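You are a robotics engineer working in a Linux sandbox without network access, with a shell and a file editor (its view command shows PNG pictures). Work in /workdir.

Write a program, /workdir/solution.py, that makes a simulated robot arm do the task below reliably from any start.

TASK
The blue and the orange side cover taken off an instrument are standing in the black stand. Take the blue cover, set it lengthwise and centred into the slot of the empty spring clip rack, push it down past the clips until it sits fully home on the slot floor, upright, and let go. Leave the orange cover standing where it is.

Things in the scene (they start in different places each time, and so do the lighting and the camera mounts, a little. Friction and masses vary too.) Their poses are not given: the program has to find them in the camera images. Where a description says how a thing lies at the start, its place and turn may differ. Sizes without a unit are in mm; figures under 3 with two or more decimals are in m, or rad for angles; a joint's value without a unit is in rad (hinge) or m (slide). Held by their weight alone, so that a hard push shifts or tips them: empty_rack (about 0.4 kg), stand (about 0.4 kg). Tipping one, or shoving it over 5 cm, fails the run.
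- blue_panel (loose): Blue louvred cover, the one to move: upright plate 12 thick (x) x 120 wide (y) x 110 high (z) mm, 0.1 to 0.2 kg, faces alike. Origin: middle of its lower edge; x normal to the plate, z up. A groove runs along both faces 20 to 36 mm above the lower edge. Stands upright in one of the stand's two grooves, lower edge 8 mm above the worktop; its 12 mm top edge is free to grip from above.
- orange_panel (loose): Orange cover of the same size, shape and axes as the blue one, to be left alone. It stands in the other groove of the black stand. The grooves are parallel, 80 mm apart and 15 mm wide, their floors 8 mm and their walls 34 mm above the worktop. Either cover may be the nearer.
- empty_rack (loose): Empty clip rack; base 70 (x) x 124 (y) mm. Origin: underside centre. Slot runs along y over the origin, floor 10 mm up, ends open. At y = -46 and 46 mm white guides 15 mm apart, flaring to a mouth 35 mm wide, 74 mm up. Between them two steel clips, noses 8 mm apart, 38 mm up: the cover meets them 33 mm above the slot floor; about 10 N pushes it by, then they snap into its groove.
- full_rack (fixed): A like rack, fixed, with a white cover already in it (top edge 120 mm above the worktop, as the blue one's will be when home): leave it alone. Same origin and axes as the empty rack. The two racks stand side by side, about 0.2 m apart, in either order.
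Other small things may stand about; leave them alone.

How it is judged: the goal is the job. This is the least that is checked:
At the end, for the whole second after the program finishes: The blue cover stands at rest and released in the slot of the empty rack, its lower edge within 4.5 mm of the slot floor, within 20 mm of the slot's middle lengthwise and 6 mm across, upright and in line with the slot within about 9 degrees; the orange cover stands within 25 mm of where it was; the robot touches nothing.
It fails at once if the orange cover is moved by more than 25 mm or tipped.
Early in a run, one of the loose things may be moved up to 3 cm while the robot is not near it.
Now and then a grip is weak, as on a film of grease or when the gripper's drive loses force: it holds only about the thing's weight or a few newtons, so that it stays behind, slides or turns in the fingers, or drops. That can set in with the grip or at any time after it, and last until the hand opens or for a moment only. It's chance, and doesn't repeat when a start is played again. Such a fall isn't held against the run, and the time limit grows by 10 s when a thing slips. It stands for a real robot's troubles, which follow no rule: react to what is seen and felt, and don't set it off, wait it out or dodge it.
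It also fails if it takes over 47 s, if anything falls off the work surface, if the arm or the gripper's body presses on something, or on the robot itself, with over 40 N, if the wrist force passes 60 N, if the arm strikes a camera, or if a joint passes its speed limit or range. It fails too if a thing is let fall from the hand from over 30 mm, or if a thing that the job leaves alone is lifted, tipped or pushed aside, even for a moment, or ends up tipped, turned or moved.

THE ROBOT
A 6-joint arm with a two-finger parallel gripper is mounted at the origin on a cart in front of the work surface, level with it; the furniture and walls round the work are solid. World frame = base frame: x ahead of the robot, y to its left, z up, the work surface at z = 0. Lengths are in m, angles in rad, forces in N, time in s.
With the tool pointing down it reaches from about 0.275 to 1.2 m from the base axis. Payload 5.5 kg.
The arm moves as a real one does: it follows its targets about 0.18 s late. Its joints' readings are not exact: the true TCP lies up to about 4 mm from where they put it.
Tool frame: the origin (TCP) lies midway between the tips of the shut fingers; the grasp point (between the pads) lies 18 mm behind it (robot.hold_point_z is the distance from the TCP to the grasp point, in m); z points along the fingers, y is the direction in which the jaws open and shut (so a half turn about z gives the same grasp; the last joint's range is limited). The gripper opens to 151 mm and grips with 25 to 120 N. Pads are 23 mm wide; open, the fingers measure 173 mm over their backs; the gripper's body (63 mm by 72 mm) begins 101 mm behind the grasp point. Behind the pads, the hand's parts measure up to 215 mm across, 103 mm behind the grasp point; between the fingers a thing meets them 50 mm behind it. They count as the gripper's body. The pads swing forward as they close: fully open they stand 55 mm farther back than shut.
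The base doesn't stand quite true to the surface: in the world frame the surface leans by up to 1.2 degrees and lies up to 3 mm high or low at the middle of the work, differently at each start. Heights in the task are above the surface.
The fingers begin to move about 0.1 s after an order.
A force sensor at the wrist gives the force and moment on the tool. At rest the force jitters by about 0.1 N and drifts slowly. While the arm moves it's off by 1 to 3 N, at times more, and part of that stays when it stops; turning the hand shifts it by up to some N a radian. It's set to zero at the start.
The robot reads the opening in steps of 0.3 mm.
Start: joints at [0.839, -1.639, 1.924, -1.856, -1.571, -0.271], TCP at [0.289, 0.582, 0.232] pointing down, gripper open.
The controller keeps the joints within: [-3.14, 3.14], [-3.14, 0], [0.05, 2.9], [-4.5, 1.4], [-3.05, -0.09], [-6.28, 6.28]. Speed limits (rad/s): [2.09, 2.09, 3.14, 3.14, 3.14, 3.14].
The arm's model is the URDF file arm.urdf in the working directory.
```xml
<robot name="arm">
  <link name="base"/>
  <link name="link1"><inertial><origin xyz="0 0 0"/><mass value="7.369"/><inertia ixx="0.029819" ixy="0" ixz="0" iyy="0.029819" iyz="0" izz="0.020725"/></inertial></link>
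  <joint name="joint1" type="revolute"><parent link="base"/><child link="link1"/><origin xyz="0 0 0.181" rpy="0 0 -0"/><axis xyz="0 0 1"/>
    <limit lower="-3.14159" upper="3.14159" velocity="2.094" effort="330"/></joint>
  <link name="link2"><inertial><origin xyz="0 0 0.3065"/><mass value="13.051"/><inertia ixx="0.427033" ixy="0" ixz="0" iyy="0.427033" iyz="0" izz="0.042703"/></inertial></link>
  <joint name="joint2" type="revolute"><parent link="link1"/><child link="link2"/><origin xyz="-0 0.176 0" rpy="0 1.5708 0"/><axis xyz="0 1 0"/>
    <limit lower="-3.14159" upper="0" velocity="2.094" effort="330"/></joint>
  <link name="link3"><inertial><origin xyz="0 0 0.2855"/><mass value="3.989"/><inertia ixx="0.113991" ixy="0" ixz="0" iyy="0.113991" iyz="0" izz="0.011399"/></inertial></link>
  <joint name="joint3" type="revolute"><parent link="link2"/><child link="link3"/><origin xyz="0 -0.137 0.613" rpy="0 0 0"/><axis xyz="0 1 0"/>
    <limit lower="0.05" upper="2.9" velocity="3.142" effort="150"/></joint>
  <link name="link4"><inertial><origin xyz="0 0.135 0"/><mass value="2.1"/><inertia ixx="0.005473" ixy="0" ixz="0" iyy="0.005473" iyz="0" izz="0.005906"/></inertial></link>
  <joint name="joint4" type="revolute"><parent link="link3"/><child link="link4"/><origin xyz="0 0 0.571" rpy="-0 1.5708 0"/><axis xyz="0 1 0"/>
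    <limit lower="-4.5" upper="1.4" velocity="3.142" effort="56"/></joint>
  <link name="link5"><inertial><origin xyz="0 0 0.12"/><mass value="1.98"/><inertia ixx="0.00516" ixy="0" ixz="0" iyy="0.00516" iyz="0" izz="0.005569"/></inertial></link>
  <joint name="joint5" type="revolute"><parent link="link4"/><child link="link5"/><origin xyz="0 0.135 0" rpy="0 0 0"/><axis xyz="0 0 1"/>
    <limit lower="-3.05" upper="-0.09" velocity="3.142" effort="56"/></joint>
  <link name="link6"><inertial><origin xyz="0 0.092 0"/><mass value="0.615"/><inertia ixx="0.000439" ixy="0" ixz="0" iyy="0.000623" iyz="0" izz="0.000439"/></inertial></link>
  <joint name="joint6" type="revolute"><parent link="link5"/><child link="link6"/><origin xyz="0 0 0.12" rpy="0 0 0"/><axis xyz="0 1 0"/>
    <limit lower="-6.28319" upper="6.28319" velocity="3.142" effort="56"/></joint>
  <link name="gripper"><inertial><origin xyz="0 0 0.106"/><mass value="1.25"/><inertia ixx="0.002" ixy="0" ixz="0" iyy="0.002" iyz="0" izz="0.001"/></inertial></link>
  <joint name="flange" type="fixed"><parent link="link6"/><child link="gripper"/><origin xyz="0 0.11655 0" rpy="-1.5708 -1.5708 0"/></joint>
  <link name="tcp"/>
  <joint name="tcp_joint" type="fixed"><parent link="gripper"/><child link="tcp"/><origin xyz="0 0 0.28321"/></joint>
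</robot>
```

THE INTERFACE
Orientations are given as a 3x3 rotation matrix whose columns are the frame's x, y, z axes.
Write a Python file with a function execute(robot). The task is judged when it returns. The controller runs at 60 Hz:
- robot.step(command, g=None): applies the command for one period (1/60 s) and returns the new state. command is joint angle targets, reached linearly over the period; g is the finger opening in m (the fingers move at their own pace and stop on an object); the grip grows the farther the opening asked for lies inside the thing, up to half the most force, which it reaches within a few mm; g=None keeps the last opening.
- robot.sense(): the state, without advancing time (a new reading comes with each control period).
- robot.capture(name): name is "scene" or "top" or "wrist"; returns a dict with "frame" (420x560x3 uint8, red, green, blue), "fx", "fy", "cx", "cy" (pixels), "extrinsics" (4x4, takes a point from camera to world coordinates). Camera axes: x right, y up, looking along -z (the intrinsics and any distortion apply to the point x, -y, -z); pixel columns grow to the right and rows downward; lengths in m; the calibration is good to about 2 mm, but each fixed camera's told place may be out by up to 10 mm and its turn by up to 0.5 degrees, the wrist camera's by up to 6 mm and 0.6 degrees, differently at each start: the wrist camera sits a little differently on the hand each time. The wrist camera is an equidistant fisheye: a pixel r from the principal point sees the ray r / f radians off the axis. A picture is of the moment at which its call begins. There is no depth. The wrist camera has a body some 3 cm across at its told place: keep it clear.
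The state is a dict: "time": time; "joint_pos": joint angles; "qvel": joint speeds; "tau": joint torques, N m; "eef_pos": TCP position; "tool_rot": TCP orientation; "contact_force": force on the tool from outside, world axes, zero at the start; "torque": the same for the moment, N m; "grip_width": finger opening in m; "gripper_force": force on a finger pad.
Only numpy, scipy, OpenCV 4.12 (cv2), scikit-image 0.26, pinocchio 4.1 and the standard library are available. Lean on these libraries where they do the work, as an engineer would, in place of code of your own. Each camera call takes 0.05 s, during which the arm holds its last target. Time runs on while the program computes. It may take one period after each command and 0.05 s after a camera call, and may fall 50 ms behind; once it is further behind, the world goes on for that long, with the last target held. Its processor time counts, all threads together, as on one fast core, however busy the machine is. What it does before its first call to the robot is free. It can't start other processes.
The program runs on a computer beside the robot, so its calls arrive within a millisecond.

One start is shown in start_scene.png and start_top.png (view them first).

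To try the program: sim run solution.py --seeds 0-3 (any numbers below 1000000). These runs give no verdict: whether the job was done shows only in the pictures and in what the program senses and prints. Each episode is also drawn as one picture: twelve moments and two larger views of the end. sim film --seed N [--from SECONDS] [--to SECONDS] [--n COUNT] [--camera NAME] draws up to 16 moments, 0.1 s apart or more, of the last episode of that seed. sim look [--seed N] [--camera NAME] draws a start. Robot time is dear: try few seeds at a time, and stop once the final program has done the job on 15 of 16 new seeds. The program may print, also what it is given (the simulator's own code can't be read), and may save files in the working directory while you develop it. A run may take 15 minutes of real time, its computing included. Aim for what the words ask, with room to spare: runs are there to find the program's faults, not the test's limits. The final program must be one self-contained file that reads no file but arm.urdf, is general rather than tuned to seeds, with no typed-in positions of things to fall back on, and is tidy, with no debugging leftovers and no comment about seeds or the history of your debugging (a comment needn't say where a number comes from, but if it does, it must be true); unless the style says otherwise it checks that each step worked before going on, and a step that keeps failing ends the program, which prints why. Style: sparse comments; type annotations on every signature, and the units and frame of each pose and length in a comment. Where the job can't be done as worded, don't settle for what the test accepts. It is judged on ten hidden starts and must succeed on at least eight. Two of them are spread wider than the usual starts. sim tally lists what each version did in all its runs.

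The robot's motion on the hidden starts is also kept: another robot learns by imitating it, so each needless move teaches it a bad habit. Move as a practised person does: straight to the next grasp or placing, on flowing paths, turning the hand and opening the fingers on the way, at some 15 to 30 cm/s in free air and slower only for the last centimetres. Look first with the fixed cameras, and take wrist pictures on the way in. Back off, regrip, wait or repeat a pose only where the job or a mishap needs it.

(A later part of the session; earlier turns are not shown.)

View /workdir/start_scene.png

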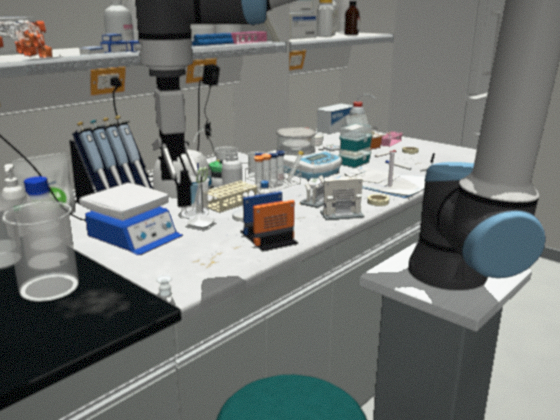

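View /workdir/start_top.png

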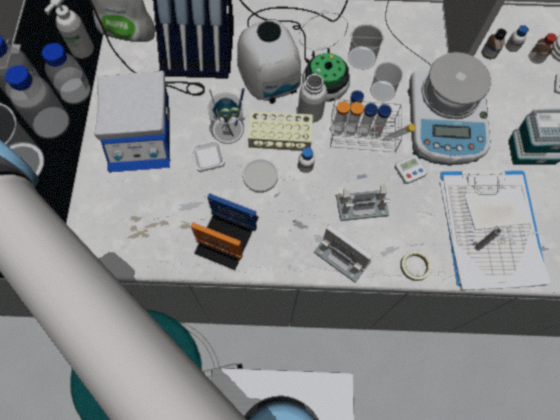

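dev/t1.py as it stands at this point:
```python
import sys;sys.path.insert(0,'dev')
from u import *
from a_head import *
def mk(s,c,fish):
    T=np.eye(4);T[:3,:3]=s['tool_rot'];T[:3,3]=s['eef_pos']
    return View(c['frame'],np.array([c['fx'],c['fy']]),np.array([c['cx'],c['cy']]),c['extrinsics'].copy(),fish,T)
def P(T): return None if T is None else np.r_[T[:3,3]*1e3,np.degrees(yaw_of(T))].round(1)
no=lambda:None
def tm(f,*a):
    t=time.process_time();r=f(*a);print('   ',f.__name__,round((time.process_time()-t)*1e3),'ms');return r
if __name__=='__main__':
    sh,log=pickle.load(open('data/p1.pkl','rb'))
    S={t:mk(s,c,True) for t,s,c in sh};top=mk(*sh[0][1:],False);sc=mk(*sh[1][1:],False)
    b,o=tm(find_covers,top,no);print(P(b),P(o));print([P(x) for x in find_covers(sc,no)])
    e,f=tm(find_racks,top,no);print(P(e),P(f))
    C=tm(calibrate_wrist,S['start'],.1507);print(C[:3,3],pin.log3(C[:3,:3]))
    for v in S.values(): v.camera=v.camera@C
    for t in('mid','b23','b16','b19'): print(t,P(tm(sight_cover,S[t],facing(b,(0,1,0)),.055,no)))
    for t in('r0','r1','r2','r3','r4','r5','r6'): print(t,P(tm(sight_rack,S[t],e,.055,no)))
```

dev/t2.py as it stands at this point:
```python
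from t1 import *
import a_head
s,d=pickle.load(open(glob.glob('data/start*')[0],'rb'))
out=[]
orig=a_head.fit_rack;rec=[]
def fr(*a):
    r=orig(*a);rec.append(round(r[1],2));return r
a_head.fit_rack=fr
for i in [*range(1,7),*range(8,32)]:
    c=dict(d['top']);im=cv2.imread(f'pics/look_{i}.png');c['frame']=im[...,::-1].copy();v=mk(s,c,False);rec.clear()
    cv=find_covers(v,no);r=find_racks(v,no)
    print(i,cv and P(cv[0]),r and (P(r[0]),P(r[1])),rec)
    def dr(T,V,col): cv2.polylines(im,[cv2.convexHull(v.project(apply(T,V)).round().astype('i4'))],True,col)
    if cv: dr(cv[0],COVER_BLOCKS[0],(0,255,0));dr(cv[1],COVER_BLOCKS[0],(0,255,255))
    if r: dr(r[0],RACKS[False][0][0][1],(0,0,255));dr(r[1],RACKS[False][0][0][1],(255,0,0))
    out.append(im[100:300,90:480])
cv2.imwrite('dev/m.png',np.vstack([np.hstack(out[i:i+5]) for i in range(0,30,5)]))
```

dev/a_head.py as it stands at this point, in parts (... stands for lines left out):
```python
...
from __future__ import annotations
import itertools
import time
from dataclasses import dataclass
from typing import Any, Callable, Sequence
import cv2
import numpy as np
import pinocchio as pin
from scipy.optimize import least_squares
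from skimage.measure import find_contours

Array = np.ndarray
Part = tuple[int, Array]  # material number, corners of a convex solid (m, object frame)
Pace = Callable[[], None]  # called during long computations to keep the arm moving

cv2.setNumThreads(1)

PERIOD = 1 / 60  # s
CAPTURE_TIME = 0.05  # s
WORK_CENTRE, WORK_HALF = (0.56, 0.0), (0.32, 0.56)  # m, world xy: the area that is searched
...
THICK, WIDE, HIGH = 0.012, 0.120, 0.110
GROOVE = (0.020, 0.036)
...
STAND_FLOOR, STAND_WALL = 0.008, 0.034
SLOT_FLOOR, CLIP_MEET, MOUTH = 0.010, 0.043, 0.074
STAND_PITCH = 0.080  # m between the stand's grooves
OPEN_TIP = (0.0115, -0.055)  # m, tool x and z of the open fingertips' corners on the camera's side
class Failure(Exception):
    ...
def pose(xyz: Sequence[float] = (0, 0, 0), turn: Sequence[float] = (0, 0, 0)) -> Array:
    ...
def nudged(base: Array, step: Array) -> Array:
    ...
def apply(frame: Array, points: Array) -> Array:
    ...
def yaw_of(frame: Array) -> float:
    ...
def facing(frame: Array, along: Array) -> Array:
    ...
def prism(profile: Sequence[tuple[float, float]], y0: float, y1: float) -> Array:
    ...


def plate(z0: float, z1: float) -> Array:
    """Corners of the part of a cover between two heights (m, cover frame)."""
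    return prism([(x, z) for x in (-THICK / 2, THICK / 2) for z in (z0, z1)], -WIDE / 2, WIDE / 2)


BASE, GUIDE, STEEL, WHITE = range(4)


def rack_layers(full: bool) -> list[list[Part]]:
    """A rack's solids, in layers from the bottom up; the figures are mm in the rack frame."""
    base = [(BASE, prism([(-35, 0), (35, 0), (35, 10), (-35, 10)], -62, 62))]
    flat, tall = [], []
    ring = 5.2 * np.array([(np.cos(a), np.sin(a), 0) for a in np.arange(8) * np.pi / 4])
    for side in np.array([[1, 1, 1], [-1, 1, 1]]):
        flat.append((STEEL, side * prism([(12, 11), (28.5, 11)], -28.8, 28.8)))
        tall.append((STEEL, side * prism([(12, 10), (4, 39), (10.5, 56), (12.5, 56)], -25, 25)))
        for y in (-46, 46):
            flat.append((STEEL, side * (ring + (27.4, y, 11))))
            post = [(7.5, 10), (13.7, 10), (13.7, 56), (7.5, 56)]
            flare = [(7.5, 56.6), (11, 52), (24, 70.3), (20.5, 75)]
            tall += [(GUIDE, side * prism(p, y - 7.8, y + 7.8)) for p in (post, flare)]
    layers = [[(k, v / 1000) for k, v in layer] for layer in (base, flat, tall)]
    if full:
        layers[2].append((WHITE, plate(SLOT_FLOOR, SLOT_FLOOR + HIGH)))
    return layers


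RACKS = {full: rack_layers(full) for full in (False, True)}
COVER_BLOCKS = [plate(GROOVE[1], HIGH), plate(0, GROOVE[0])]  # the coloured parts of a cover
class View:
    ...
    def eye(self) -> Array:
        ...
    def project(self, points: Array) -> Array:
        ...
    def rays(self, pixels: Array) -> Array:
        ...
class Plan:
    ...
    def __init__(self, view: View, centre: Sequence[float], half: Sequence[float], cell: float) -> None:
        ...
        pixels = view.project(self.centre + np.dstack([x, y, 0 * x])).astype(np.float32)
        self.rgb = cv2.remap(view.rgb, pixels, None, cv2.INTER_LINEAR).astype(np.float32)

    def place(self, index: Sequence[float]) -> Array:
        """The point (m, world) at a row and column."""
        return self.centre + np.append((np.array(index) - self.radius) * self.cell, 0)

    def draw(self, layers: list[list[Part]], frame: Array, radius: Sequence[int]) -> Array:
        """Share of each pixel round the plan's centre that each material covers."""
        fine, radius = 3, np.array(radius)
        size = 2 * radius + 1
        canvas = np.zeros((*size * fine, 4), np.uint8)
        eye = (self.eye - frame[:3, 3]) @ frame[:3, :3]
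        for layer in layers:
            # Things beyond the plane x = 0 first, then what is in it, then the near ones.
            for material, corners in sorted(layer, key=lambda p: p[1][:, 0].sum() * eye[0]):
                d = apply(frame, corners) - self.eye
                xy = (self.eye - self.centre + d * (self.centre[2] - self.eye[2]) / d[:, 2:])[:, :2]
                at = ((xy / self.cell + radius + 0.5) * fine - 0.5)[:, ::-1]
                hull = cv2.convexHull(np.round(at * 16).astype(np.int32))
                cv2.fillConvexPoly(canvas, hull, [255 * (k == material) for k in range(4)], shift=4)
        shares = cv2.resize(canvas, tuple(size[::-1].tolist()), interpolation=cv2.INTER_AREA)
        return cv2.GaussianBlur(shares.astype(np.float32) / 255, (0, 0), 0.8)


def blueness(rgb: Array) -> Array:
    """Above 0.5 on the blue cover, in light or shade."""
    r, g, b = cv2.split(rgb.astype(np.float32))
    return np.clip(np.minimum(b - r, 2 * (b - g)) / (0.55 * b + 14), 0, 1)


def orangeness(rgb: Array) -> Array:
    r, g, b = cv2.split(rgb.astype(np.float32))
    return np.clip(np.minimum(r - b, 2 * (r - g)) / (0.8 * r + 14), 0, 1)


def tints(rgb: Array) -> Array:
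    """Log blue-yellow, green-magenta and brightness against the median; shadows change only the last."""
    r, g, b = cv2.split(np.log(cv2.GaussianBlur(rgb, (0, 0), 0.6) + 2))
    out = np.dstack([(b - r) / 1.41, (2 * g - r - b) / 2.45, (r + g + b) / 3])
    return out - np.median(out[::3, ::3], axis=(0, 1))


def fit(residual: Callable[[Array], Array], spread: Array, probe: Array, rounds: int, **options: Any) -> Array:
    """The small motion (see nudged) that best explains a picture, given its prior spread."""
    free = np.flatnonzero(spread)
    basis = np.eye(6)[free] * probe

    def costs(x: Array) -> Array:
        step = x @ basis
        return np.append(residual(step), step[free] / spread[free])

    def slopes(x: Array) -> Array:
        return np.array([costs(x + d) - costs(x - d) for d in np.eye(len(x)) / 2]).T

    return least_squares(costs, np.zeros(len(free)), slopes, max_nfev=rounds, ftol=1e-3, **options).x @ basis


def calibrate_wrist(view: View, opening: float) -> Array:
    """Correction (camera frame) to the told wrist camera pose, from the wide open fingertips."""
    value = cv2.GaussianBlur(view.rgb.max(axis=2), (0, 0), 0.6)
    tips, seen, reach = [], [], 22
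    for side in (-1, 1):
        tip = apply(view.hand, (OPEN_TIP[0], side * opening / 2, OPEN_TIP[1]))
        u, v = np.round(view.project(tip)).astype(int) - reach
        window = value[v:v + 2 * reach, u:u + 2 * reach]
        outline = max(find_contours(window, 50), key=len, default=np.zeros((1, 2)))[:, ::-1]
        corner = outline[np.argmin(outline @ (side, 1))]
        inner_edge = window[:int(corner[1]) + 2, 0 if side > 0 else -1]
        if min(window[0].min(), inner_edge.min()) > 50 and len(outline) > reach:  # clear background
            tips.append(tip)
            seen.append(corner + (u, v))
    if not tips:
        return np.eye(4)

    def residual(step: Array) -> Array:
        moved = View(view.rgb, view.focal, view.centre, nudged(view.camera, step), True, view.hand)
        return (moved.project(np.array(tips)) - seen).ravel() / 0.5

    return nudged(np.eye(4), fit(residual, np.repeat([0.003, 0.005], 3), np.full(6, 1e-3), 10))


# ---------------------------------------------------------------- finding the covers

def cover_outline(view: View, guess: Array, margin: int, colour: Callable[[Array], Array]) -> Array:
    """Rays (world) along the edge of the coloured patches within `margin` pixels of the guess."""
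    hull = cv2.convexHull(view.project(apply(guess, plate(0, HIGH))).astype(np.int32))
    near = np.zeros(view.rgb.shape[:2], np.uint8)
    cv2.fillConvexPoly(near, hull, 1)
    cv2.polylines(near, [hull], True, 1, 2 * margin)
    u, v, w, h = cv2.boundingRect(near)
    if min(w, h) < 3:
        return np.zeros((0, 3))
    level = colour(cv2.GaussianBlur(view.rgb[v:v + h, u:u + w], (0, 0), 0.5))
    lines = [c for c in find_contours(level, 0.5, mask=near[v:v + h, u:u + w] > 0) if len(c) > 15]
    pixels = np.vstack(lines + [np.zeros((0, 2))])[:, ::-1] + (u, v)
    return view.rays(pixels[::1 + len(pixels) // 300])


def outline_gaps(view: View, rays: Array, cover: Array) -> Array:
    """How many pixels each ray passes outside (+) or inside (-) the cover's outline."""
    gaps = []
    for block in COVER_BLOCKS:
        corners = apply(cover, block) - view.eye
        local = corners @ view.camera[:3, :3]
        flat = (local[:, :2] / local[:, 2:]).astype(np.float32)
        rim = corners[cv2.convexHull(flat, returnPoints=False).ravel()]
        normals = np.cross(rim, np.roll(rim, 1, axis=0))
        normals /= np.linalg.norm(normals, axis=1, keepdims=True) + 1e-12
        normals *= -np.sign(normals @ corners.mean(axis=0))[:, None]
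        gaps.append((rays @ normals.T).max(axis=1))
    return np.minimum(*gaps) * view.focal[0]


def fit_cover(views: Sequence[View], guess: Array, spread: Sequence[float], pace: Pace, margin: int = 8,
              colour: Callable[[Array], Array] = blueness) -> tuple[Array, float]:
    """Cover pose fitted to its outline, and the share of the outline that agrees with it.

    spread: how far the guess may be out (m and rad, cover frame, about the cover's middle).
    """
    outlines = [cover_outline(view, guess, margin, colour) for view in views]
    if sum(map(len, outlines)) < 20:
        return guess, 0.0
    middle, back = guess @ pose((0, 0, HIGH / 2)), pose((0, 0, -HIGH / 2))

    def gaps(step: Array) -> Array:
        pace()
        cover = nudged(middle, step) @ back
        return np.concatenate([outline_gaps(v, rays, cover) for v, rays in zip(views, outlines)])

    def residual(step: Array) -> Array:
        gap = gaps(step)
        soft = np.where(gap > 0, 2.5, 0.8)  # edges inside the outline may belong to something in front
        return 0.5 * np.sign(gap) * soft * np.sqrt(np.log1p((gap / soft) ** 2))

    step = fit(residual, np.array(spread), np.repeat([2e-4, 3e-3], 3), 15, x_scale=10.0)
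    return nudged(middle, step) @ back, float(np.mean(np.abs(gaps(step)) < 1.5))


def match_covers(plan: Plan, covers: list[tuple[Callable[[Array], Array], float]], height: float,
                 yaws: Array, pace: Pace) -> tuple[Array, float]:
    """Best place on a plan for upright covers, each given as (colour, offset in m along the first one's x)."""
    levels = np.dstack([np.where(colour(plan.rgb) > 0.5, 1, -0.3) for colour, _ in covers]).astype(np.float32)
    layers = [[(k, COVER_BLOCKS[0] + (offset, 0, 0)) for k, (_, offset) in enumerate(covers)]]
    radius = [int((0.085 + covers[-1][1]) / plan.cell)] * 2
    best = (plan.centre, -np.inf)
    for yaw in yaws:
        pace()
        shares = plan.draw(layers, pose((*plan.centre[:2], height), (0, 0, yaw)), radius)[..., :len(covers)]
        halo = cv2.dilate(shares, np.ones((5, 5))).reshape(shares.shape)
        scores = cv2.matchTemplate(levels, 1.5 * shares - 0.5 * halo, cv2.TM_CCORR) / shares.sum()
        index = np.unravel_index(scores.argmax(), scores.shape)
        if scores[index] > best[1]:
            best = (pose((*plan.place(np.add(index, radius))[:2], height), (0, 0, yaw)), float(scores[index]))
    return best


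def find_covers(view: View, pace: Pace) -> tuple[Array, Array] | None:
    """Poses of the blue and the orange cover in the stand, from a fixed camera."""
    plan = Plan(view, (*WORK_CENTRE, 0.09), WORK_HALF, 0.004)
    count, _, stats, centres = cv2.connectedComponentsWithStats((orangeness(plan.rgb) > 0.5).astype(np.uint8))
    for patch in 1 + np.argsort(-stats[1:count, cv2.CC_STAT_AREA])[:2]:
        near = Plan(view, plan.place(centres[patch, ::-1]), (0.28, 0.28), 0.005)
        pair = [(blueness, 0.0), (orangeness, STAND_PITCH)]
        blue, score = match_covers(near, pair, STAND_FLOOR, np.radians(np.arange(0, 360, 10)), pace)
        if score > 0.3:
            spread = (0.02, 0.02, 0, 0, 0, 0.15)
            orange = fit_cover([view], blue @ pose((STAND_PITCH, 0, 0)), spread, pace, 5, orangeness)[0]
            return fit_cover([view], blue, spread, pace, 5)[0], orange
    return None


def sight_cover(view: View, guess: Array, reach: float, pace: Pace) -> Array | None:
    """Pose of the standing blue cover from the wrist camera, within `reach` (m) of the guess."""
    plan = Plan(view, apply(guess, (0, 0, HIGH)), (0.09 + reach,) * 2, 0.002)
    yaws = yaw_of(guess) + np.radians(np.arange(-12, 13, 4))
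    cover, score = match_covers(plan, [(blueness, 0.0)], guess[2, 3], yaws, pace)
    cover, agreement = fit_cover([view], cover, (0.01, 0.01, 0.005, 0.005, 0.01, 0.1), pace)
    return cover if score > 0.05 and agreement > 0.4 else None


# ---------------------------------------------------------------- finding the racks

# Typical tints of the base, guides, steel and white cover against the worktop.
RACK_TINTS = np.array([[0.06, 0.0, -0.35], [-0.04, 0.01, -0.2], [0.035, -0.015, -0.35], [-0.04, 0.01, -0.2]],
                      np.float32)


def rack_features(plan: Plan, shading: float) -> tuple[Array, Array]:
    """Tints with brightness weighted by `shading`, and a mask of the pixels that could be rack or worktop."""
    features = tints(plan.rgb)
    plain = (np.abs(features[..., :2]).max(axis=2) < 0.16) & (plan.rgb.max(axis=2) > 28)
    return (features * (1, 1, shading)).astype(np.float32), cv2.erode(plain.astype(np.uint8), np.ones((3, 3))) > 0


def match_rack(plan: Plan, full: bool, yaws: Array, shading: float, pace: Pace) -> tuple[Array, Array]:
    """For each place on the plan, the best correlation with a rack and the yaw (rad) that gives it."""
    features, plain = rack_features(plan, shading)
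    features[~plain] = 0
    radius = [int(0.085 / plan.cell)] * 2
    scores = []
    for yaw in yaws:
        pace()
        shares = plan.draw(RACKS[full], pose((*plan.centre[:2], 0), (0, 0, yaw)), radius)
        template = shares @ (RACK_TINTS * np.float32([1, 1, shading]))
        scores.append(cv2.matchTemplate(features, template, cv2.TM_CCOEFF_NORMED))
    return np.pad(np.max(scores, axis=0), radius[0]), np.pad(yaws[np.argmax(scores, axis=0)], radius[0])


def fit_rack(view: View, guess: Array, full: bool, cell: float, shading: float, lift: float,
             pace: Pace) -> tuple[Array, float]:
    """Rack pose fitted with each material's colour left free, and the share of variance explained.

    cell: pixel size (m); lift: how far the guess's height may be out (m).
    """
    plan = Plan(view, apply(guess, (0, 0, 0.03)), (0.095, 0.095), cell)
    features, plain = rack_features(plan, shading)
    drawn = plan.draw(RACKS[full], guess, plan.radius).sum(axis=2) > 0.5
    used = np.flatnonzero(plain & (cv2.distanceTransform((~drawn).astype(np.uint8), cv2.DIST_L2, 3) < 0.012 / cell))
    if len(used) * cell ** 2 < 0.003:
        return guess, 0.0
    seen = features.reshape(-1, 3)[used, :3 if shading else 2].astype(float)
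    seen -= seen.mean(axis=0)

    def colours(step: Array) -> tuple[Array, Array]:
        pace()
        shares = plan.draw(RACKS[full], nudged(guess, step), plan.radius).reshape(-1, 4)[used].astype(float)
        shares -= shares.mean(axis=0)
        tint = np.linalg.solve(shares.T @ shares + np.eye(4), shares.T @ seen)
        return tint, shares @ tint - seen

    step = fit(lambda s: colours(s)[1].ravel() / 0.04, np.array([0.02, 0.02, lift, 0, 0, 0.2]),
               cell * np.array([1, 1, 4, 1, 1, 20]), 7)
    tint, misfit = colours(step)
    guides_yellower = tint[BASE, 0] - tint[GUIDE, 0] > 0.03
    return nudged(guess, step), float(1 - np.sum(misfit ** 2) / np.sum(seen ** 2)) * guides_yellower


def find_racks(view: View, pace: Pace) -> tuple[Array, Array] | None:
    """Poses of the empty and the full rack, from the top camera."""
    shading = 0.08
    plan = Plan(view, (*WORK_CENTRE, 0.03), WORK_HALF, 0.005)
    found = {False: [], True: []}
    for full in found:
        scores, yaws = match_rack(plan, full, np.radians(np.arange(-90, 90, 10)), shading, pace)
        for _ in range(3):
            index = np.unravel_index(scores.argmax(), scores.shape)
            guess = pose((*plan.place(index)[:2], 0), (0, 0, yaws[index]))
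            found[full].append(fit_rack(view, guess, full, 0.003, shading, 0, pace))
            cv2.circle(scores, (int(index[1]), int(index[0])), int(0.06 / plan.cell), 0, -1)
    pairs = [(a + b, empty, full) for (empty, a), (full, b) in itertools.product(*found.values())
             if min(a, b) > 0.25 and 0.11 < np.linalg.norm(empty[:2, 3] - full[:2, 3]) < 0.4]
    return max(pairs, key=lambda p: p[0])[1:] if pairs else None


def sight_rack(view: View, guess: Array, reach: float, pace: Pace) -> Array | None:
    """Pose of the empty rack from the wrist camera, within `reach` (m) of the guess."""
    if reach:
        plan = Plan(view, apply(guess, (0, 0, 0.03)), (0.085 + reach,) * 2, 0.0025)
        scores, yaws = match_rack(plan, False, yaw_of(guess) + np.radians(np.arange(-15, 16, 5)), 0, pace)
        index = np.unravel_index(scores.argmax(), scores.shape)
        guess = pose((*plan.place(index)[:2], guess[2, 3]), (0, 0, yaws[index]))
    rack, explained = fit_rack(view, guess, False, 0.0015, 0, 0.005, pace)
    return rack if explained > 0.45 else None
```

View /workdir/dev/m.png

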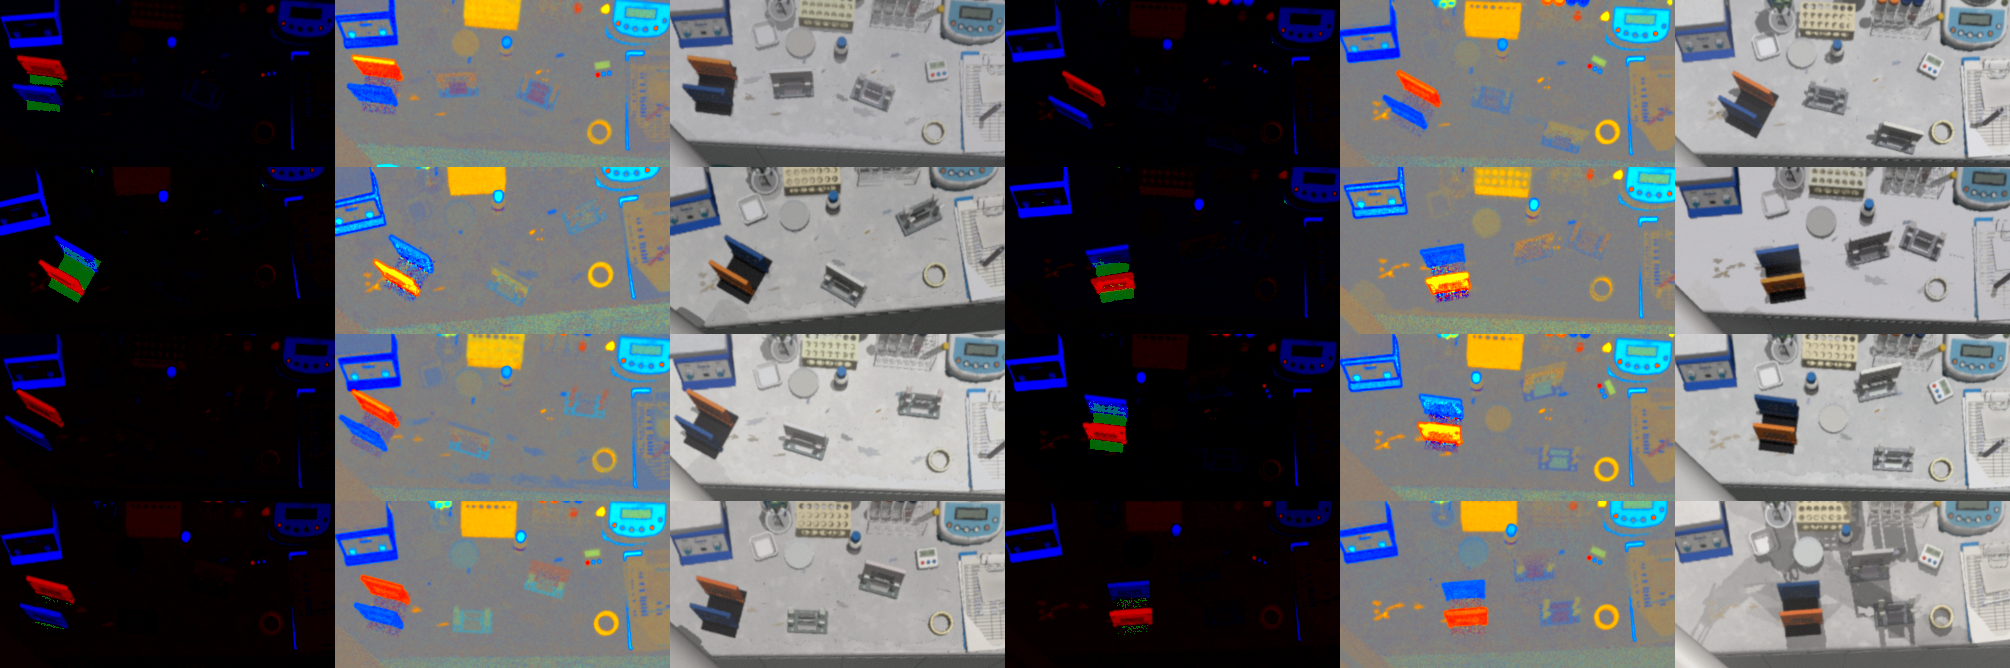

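```bash
cd /workdir; for s in 1 6 7 15 19 20 21 24 25 28 29 4; do sim look --seed $s --camera wrist; done | tail -1; python3 -c "
import cv2,numpy as np
I=[cv2.imread(f'pics/look_{i}.png') for i in range(32,44)]
for f in I: print(f[370:400,300:400].mean((0,1)).round(1),f[370:400,300:400].std((0,1)).round(1),f[100:180,100:180].mean((0,1)).round(),f[200:250,250:300].mean((0,1)).round())
for i in [*range(1,7),*range(8,32)]:
    f=cv2.imread(f'pics/look_{i}.png');print(i,np.percentile(cv2.blur(f,(3,3)),.5,axis=(0,1)),np.percentile(f,80,axis=(0,1)),end=' | ')
cv2.imwrite('dev/m.png',np.vstack([np.hstack([f[100:,100:] for f in I[i:i+4]]) for i in (0,4,8)]))"
```

View /workdir/dev/m.png

```text
picture: /workdir/pics/look_43.png
[13.  12.7 14.2] [2.2 2.3 2.2] [188. 205. 217.] [92. 99. 34.]
[8.8 7.7 8.8] [5.2 5.4 5.5] [172. 177. 178.] [81. 82. 21.]
[7.2 6.5 7. ] [2.4 2.4 2.4] [180. 185. 188.] [86. 86. 22.]
[12.6 12.1 13.3] [2.5 2.6 2.5] [188. 190. 191.] [90. 90. 30.]
[13.2 11.8 12.1] [2.1 2.2 2.2] [207. 218. 222.] [103. 107.  31.]
[15.3 15.7 16.3] [2.2 2.2 2.2] [166. 176. 180.] [82. 86. 29.]
[ 9.8  9.9 10.6] [2.3 2.3 2.3] [200. 210. 215.] [ 97. 100.  27.]
[25.9 25.9 27.1] [28.9 30.3 31.5] [191. 193. 195.] [90. 90. 24.]
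[14.3 13.3 14.8] [2.1 2.2 2.1] [178. 190. 197.] [85. 90. 24.]
[17.9 16.5 17.4] [18.7 19.3 19.6] [211. 217. 219.] [101. 102.  28.]
[ 9.8  9.9 10.3] [ 9.1  9.6 10.2] [165. 178. 186.] [79. 84. 22.]
[31.8 32.3 34.4] [27.6 29.1 30.3] [191. 192. 192.] [91. 90. 28.]
1 [17. 16. 11.] [180. 183. 184.] | 2 [14. 13.  9.] [169. 179. 183.] | 3 [16. 14. 10.] [187. 192. 194.] | 4 [16. 14. 10.] [180. 180. 182.] | 5 [14. 11.  7.] [201. 204. 205.] | 6 [14. 11.  7.] [193. 199. 205.] | 8 [13. 11.  8.] [177. 174. 175.] | 9 [11.  9.  6.] [169. 171. 172.] | 10 [14. 12.  7.] [188. 199. 206.] | 11 [14. 12.  8.] [194. 197. 198.] | 12 [18. 16. 12.] [176. 180. 185.] | 13 [15. 13.  9.] [178. 179. 181.] | 14 [14. 13.  9.] [190. 191. 191.] | 15 [30. 27. 24.] [181. 182. 182.] | 16 [16. 14. 10.] [181. 184. 188.] | 17 [27. 24. 20.] [201. 204. 206.] | 18 [14. 12.  8.] [197. 200. 199.] | 19 [18. 16. 13.] [153. 163. 170.] | 20 [15. 13.  9.] [169. 174. 177.] | 21 [24. 21. 18.] [172. 173. 176.] | 22 [14. 12.  9.] [151. 153. 154.] | 23 [27. 24. 20.] [190. 189. 190.] | 24 [15. 12.  8.] [198. 201. 207.] | 25 [12. 10.  7.] [150. 157. 162.] | 26 [11.  9.  6.] [194. 190. 192.] | 27 [20. 18. 13.] [190. 193. 196.] | 28 [15. 13.  9.] [184. 182. 181.] | 29 [12. 11.  7.] [171. 173. 174.] | 30 [15. 13.  9.] [193. 189. 189.] | 31 [14. 13.  9.] [172. 178. 182.] |
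```

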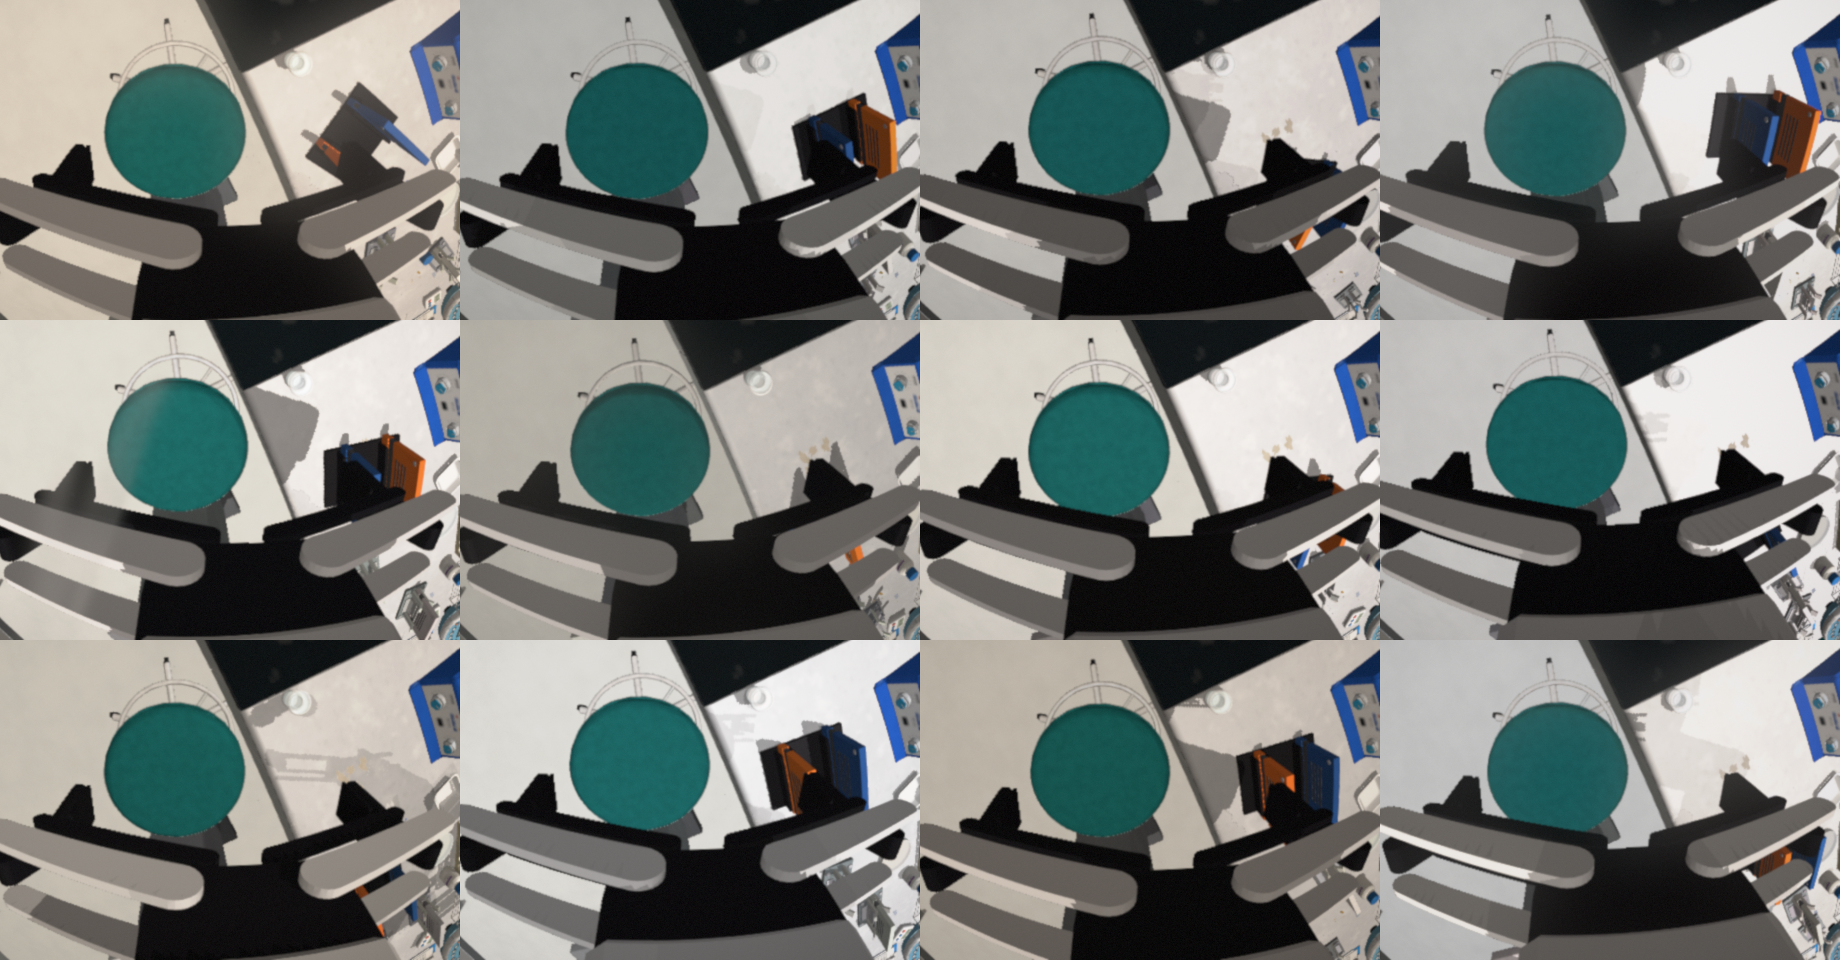

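```bash
cd /workdir; python3 - <<'E'
s=open('dev/a_head.py').read()
def rep(a,b,c=None):
    global s
    if c is None:
        assert s.count(a)==1,a; s=s.replace(a,b)
    else:
        i=s.index(a);j=s.index(b,i);s=s[:i]+c+s[j:]
rep("BASE, GUIDE, STEEL, WHITE = range(4)","""BASE, STEEL, CLIP, POST, FLARE, WHITE_TOP, WHITE_SIDE = range(7)
# Typical tints (see tints) of these surfaces against the worktop.
RACK_TINTS = np.float32([[0.05, 0.0, -0.3], [0.03, -0.01, -0.1], [0.03, -0.01, -0.6], [-0.04, 0.01, -0.5],
                         [-0.04, 0.01, -0.15], [-0.04, 0.01, 0.1], [-0.04, 0.01, -0.5]])""")
rep("tall.append((STEEL,","tall.append((CLIP,")
rep("[(GUIDE, side * prism(p, y - 7.8, y + 7.8)) for p in (post, flare)]","[(k, side * prism(p, y - 7.8, y + 7.8)) for k, p in ((POST, post), (FLARE, flare))]")
rep("""        layers[2].append((WHITE, plate(SLOT_FLOOR, SLOT_FLOOR + HIGH)))
""","""        top = SLOT_FLOOR + HIGH
        layers[2].append((WHITE_SIDE, plate(SLOT_FLOOR, top)))
        layers.append([(WHITE_TOP, plate(top, top))])
""")
rep("    def draw(","def tints",'''    def draw(self, layers: list[list[Part]], frame: Array, radius: Sequence[int]) -> Array:
        """Share of each pixel round the plan's centre that each material covers."""
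        fine, radius = 3, np.array(radius)
        size = 2 * radius + 1
        canvas = np.full(size * fine, 255, np.uint8)
        eye_x = (self.eye - frame[:3, 3]) @ frame[:3, 0]
        # Within a layer, what lies beyond the plane x = 0 is painted first.
        parts = [p for layer in layers for p in sorted(layer, key=lambda p: np.sign(p[1][0, 0] + p[1][-1, 0]) * eye_x)]
        d = apply(frame, np.vstack([corners for _, corners in parts])) - self.eye
        xy = (self.eye - self.centre + d * (self.centre[2] - self.eye[2]) / d[:, 2:])[:, 1::-1]
        at = np.round(16 * ((xy / self.cell + radius[::-1] + 0.5) * fine - 0.5)).astype(np.int32)
        for material, corners in parts:
            cv2.fillConvexPoly(canvas, cv2.convexHull(at[:len(corners)]), material, shift=4)
            at = at[len(corners):]
        shares = [cv2.blur(cv2.compare(canvas, k, cv2.CMP_EQ), (fine, fine))[1::fine, 1::fine]
                  for k in range(1 + max(k for k, _ in parts))]
        return np.atleast_3d(cv2.GaussianBlur(np.dstack(shares).astype(np.float32) / 255, (3, 3), 0.8))


def blueness(rgb: Array) -> Array:
    """Above 0.5 on the blue cover, in light or shade."""
    r, g, b = cv2.split(rgb.astype(np.float32))
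    return np.minimum(b - r, 2 * (b - g)) / (0.3 * b + 14)


def orangeness(rgb: Array) -> Array:
    r, g, b = cv2.split(rgb.astype(np.float32))
    return np.minimum(r - b, 2 * (r - g)) / (0.5 * r + 14)


def darkness(rgb: Array) -> Array:
    """Above 0.5 on the black stand."""
    return 1 - rgb.max(axis=2) / 160


''')
rep("ftol=1e-3, **options).x @ basis","ftol=1e-3,\n                         method=\"lm\", x_scale=1.0).x @ basis")
rep(", rounds: int, **options: Any)",", rounds: int)")
rep(", 15, x_scale=10.0)",", 15)")
rep('''        outline = max(find_contours(window, 50), key=len, default=np.zeros((1, 2)))[:, ::-1]
''','''        level = (float(np.median(window[0])) + float(np.percentile(window, 3))) / 2
        outline = max(find_contours(window, level), key=len, default=np.zeros((1, 2)))[:, ::-1]
''')
rep("> 50 and len(outline) > reach:  # clear background","> max(level, 80) and len(outline) > reach:  # clear background")
rep("return np.minimum(*gaps) * view.focal[0]","return np.minimum(*gaps) * view.focal[0] - 0.5  # colour bleeds about half a pixel")
rep("def match_covers","def find_covers",'''def match_colours(plan: Plan, solids: list[tuple[Colour, Array]], height: float, yaws: Array,
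                  pace: Pace) -> tuple[Array, float]:
    """Best pose at a height (m, world) for coloured solids (m, cover frame), and its score of at most 1."""
    levels = np.dstack([np.where(colour(plan.rgb) > 0.5, 1, -0.3) for colour, _ in solids]).astype(np.float32)
    layers = [[(k, corners) for k, (_, corners) in enumerate(solids)]]
    radius = [int((0.025 + max(np.abs(corners[:, :2]).max() for _, corners in solids)) / plan.cell)] * 2
    best = (np.eye(4), -np.inf)
    for yaw in yaws:
        pace()
        shares = plan.draw(layers, pose((*plan.centre[:2], height), (0, 0, yaw)), radius)
        halo = cv2.dilate(shares, np.ones((3, 3))).reshape(shares.shape)
        scores = cv2.matchTemplate(levels, 1.5 * shares - 0.5 * halo, cv2.TM_CCORR) / shares.sum()
        index = np.unravel_index(scores.argmax(), scores.shape)
        if scores[index] > best[1]:
            best = (pose((*plan.place(np.add(index, radius))[:2], height), (0, 0, yaw)), float(scores[index]))
    return best


''')
rep('''        pair = [(blueness, 0.0), (orangeness, STAND_PITCH)]
        blue, score = match_covers(near, pair,''','''        floor = prism([(-0.02, 0), (STAND_PITCH + 0.02, 0)], -0.045, 0.045)
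        stand = [(darkness, floor), (blueness, COVER_BLOCKS[0]), (orangeness, COVER_BLOCKS[0] + (STAND_PITCH, 0, 0))]
        blue, score = match_colours(near, stand,''')
rep("(0.28, 0.28), 0.005","(0.24, 0.24), 0.005")
rep("match_covers(plan, [(blueness, 0.0)],","match_colours(plan, [(blueness, COVER_BLOCKS[0])],")
s=s.replace("Callable[[Array], Array] = blueness","Colour = blueness").replace("colour: Callable[[Array], Array])","colour: Colour)")
rep("Pace = Callable","Colour = Callable[[Array], Array]  # picture -> how much each pixel has the colour\nPace = Callable")
rep("# Typical tints of the base","def rack_features","")
rep('''    features = tints(plan.rgb)
''','def match_rack','''    features = tints(plan.rgb)
    plain = (np.abs(features[..., :2]).max(axis=2) < 0.15) & (features[..., 2] > -1.7)
    features = features * np.float32([1, 1, shading]) if shading else features[..., :2]
    return np.ascontiguousarray(features), cv2.erode(plain.astype(np.uint8), np.ones((3, 3))) > 0


''')
rep('''        template = shares @ (RACK_TINTS * np.float32([1, 1, shading]))
''','''        template = shares @ (RACK_TINTS * np.float32([1, 1, shading]))[:shares.shape[2], :features.shape[2]]
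''')
rep("    used = np.flatnonzero(plain","def find_racks",'''    around = cv2.distanceTransform((~drawn).astype(np.uint8), cv2.DIST_L2, 3) < 0.012 / cell
    used = plain & around
    if used.sum() < 0.25 * around.sum():
        return guess, 0.0
    seen = features[used] - features[used].mean(axis=0)

    def colours(step: Array) -> tuple[Array, Array]:
        pace()
        shares = plan.draw(RACKS[full], nudged(guess, step), plan.radius)[used]
        shares -= shares.mean(axis=0)
        tint = np.linalg.solve(shares.T @ shares + np.eye(shares.shape[1], dtype=np.float32), shares.T @ seen)
        return tint, shares @ tint - seen

    step = fit(lambda s: colours(s)[1].ravel() / 0.04, np.array([0.02, 0.02, lift, 0, 0, 0.2]),
               cell * np.array([1, 1, 4, 1, 1, 20]), 5)
    tint, misfit = colours(step)
    odd = np.abs(tint - RACK_TINTS[:len(tint), :tint.shape[1]])[:, :2].max() > 0.12 or tint[FLARE, 0] > tint[BASE, 0]
    explained = 1 - np.sum(misfit ** 2) / np.sum(seen ** 2)
    if shading:  # nothing stands in front of a rack in the top picture
        explained *= used.sum() / around.sum()
    return nudged(guess, step), 0.0 if odd else float(explained)


''')
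rep("0.0015, 0, 0.005","0.002, 0, 0.005")
rep("0.0025)","0.003)")
open('dev/a_head.py','w').write(s)
E
export OMP_NUM_THREADS=1 OPENBLAS_NUM_THREADS=1; python3 dev/t1.py; python3 dev/t2.py
```

View /workdir/dev/m.png

```text
    find_covers 164 ms
[481.9 201.6   8.  173.8] [403.6 207.6   8.  175.6]
[array([ 462. ,  198. ,    8. , -178.4]), array([381.3, 205.5,   8. , 177.5])]
    find_racks 403 ms
[ 441.7 -171.4    0.    13.8] [545.  -32.6   0.   -3.9]
    calibrate_wrist 8 ms
[-0.0017  0.0032 -0.0013] [0.0017 0.0012 0.0008]
    sight_cover 44 ms
mid None
    sight_cover 20 ms
b23 [466.8 202.5   5.2  -3.1]
    sight_cover 23 ms
b16 [467.6 202.7   6.7  -3.1]
    sight_cover 23 ms
b19 [467.2 202.6   9.5  -2.9]
    sight_rack 65 ms
r0 None
    sight_rack 53 ms
r1 [ 435.7 -185.5   -7.5   15. ]
    sight_rack 52 ms
r2 [ 436.5 -185.2   -8.    14.8]
    sight_rack 61 ms
r3 [ 436.3 -183.7   -6.2   14.8]
    sight_rack 62 ms
r4 [ 436.7 -182.2   -6.4   15.5]
    sight_rack 52 ms
r5 [ 435.8 -182.6   -5.2   15.6]
    sight_rack 52 ms
r6 [ 439.6 -185.2   -5.5   14.9]
1 [481.9 201.6   8.  173.8] (array([ 441.7, -171.4,    0. ,   13.8]), array([545. , -32.6,   0. ,  -3.9])) [0.86, 0.57, 0.09, 0.88, 0.68, 0.49]
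2 [ 529.   414.8    8.  -147.2] (array([507.5,  80.4,   0. , -12.4]), array([694.7, -82.4,   0. ,  25.5])) [0.88, 0.65, 0.34, 0.85, 0.7, 0.39]
3 [579.3 213.3   8.  156.6] (array([ 590.9, -261.2,    0. ,   19.9]), array([610.4, -26.9,   0. ,  -7.8])) [0.79, 0.53, 0.33, 0.82, 0.66, 0.5]
4 [ 535.2  188.9    8.  -171.9] (array([624.1, -64.5,   0. ,  -9.6]), array([ 614.9, -233.6,    0. ,  -14.9])) [0.89, 0.56, 0.41, 0.89, 0.62, 0.39]
5 [545.9 199.    8.  164.2] (array([ 637.8, -241. ,    0. ,   21. ]), array([574.9, -67.8,   0. ,  12.9])) [0.81, 0.56, 0.38, 0.89, 0.51, 0.32]
6 [445.5 212.5   8.  -10. ] (array([550.6, -50.3,   0. ,  -2. ]), array([ 547.2, -257.5,    0. ,    3.3])) [0.69, 0.28, 0.48, 0.85, 0.56, 0.24]
8 [517.9 380.6   8.  -13.1] (array([ 537.5, -108.4,    0. ,  -21.1]), array([561.9, 134.4,   0. ,   2.9])) [0.84, 0.62, 0.36, 0.88, 0.67, 0.64]
9 [534.7 262.7   8.  147.5] (array([ 671.7, -250.1,    0. ,   25.1]), array([457.2, -19.6,   0. , -30.8])) [0.84, 0.61, 0.0, 0.9, 0.46, 0.0]
10 [408.9 309.3   8.   20. ] (array([ 644.5, -158. ,    0. ,   -6.4]), array([559.2,  34.5,   0. ,  27.2])) [0.81, 0.23, 0.54, 0.85, 0.63, 0.26]
11 [499.8 143.4   8.  -10.2] (array([ 638.9, -141.1,    0. ,  -10.8]), array([ 479.7, -109.2,    0. ,  -29.5])) [0.79, 0.68, 0.34, 0.9, 0.32, 0.61]
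12 [526.3 141.3   8.  148.1] (array([ 659.6, -189.8,    0. ,  -10. ]), array([456.3, -86.6,   0. , -27.5])) [0.9, 0.58, 0.36, 0.91, 0.64, 0.44]
13 [423.  194.8   8.  -21. ] (array([ 403.6, -278.7,    0. ,    5.7]), array([518.2, -76.2,   0. ,  16.8])) [0.48, 0.78, 0.32, 0.84, 0.35, 0.64]
14 [575.9 186.4   8.  170.6] (array([ 440.7, -156.1,    0. ,   -2.9]), array([ 662.1, -104.8,    0. ,   12.9])) [0.82, 0.51, 0.4, 0.83, 0.65, 0.27]
15 [528.9 192.    8.  178.6] (array([ 554. , -284.4,    0. ,   -1.2]), array([522.3, -95. ,   0. ,  -1.5])) [0.89, 0.61, 0.3, 0.9, 0.64, 0.63]
16 [461.  305.1   8.   30. ] (array([522. ,  -0.8,   0. , -10.2]), array([ 654.7, -100.1,    0. ,   14.7])) [0.89, 0.52, 0.0, 0.78, 0.65, 0.4]
17 [499.7 399.4   8.  -29.8] (array([ 607.9, -252.8,    0. ,   -6.2]), array([491.6,  95.6,   0. , -17.2])) [0.81, 0.63, 0.37, 0.92, 0.59, 0.68]
18 [539.5 139.    8.  167.5] (array([ 636.3, -112.5,    0. ,    5.2]), array([ 495.3, -111.5,    0. ,   14.8])) [0.77, 0.63, 0.39, 0.88, 0.37, 0.57]
19 [437.5 262.3   8.    0.1] (array([ 652.6, -178. ,    0. ,    3.7]), array([532.2,  10.7,   0. ,  -8.4])) [0.85, 0.55, 0.29, 0.89, 0.63, 0.0]
20 [466.1 253.9   8.  -29.3] (array([ 598.9, -208.5,    0. ,    7.7]), array([507.6, -42.5,   0. , -27.2])) [0.79, 0.64, 0.2, 0.88, 0.59, 0.4]
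21 [459.1 361.8   8.  -18.7] (array([455.9,  91.2,   0. ,  -2.5]), array([ 574.7, -132.2,    0. ,  -15. ])) [0.84, 0.54, 0.44, 0.87, 0.4, 0.72]
22 [407.7 211.2   8.    7.2] (array([ 588.3, -191.3,    0. ,   16.4]), array([507.3, -40.9,   0. ,   8. ])) [0.65, 0.4, 0.3, 0.74, 0.38, 0.42]
23 [467.1 299.9   8.  -31. ] (array([520. ,  48. ,   0. , -12.3]), array([ 400.6, -165.8,    0. ,  -14.5])) [0.82, 0.58, 0.63, 0.74, 0.86, 0.63]
24 [484.1 228.8   8.    0.2] (array([438.9, -77.2,   0. ,  -5.1]), array([ 532.5, -207.1,    0. ,   -8.4])) [0.76, 0.56, 0.31, 0.82, 0.35, 0.0]
25 [521.5 196.1   8.  153.9] (array([ 623.2, -187.4,    0. ,    2.4]), array([498.5, -60.6,   0. , -26.6])) [0.82, 0.53, 0.0, 0.88, 0.62, 0.0]
26 [ 527.2  182.     8.  -172.5] (array([ 591.1, -243.6,    0. ,  -21. ]), array([569.2, -76.5,   0. ,  14.8])) [0.79, 0.67, 0.35, 0.88, 0.62, 0.0]
27 [ 525.1  120.3    8.  -175.9] (array([ 481.1, -159.4,    0. ,    4.5]), array([615.5, -81. ,   0. ,   5.3])) [0.65, 0.55, 0.43, 0.73, 0.71, 0.49]
28 [437.8 325.2   8.   22.7] (array([522. ,   6.3,   0. ,   0.2]), array([624.1, -74.3,   0. ,   3.6])) [0.89, 0.53, 0.27, 0.87, 0.64, 0.37]
29 [571.  207.5   8.  166.7] (array([ 632.9, -222.7,    0. ,    9.7]), array([533.8, -17.7,   0. ,   3.4])) [0.78, 0.65, 0.0, 0.86, 0.56, 0.35]
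30 [500.  415.9   8.  173.4] (array([477.3, 110.1,   0. ,  -9.9]), array([571.1, -51.4,   0. ,   1.1])) [0.8, 0.61, 0.0, 0.89, 0.65, 0.42]
31 [523.  363.3   8.  164.4] (array([ 537.9, -297.7,    0. ,   12.7]), array([540.1,  90. ,   0. ,  15.3])) [0.9, 0.66, 0.09, 0.89, 0.66, 0.34]
```

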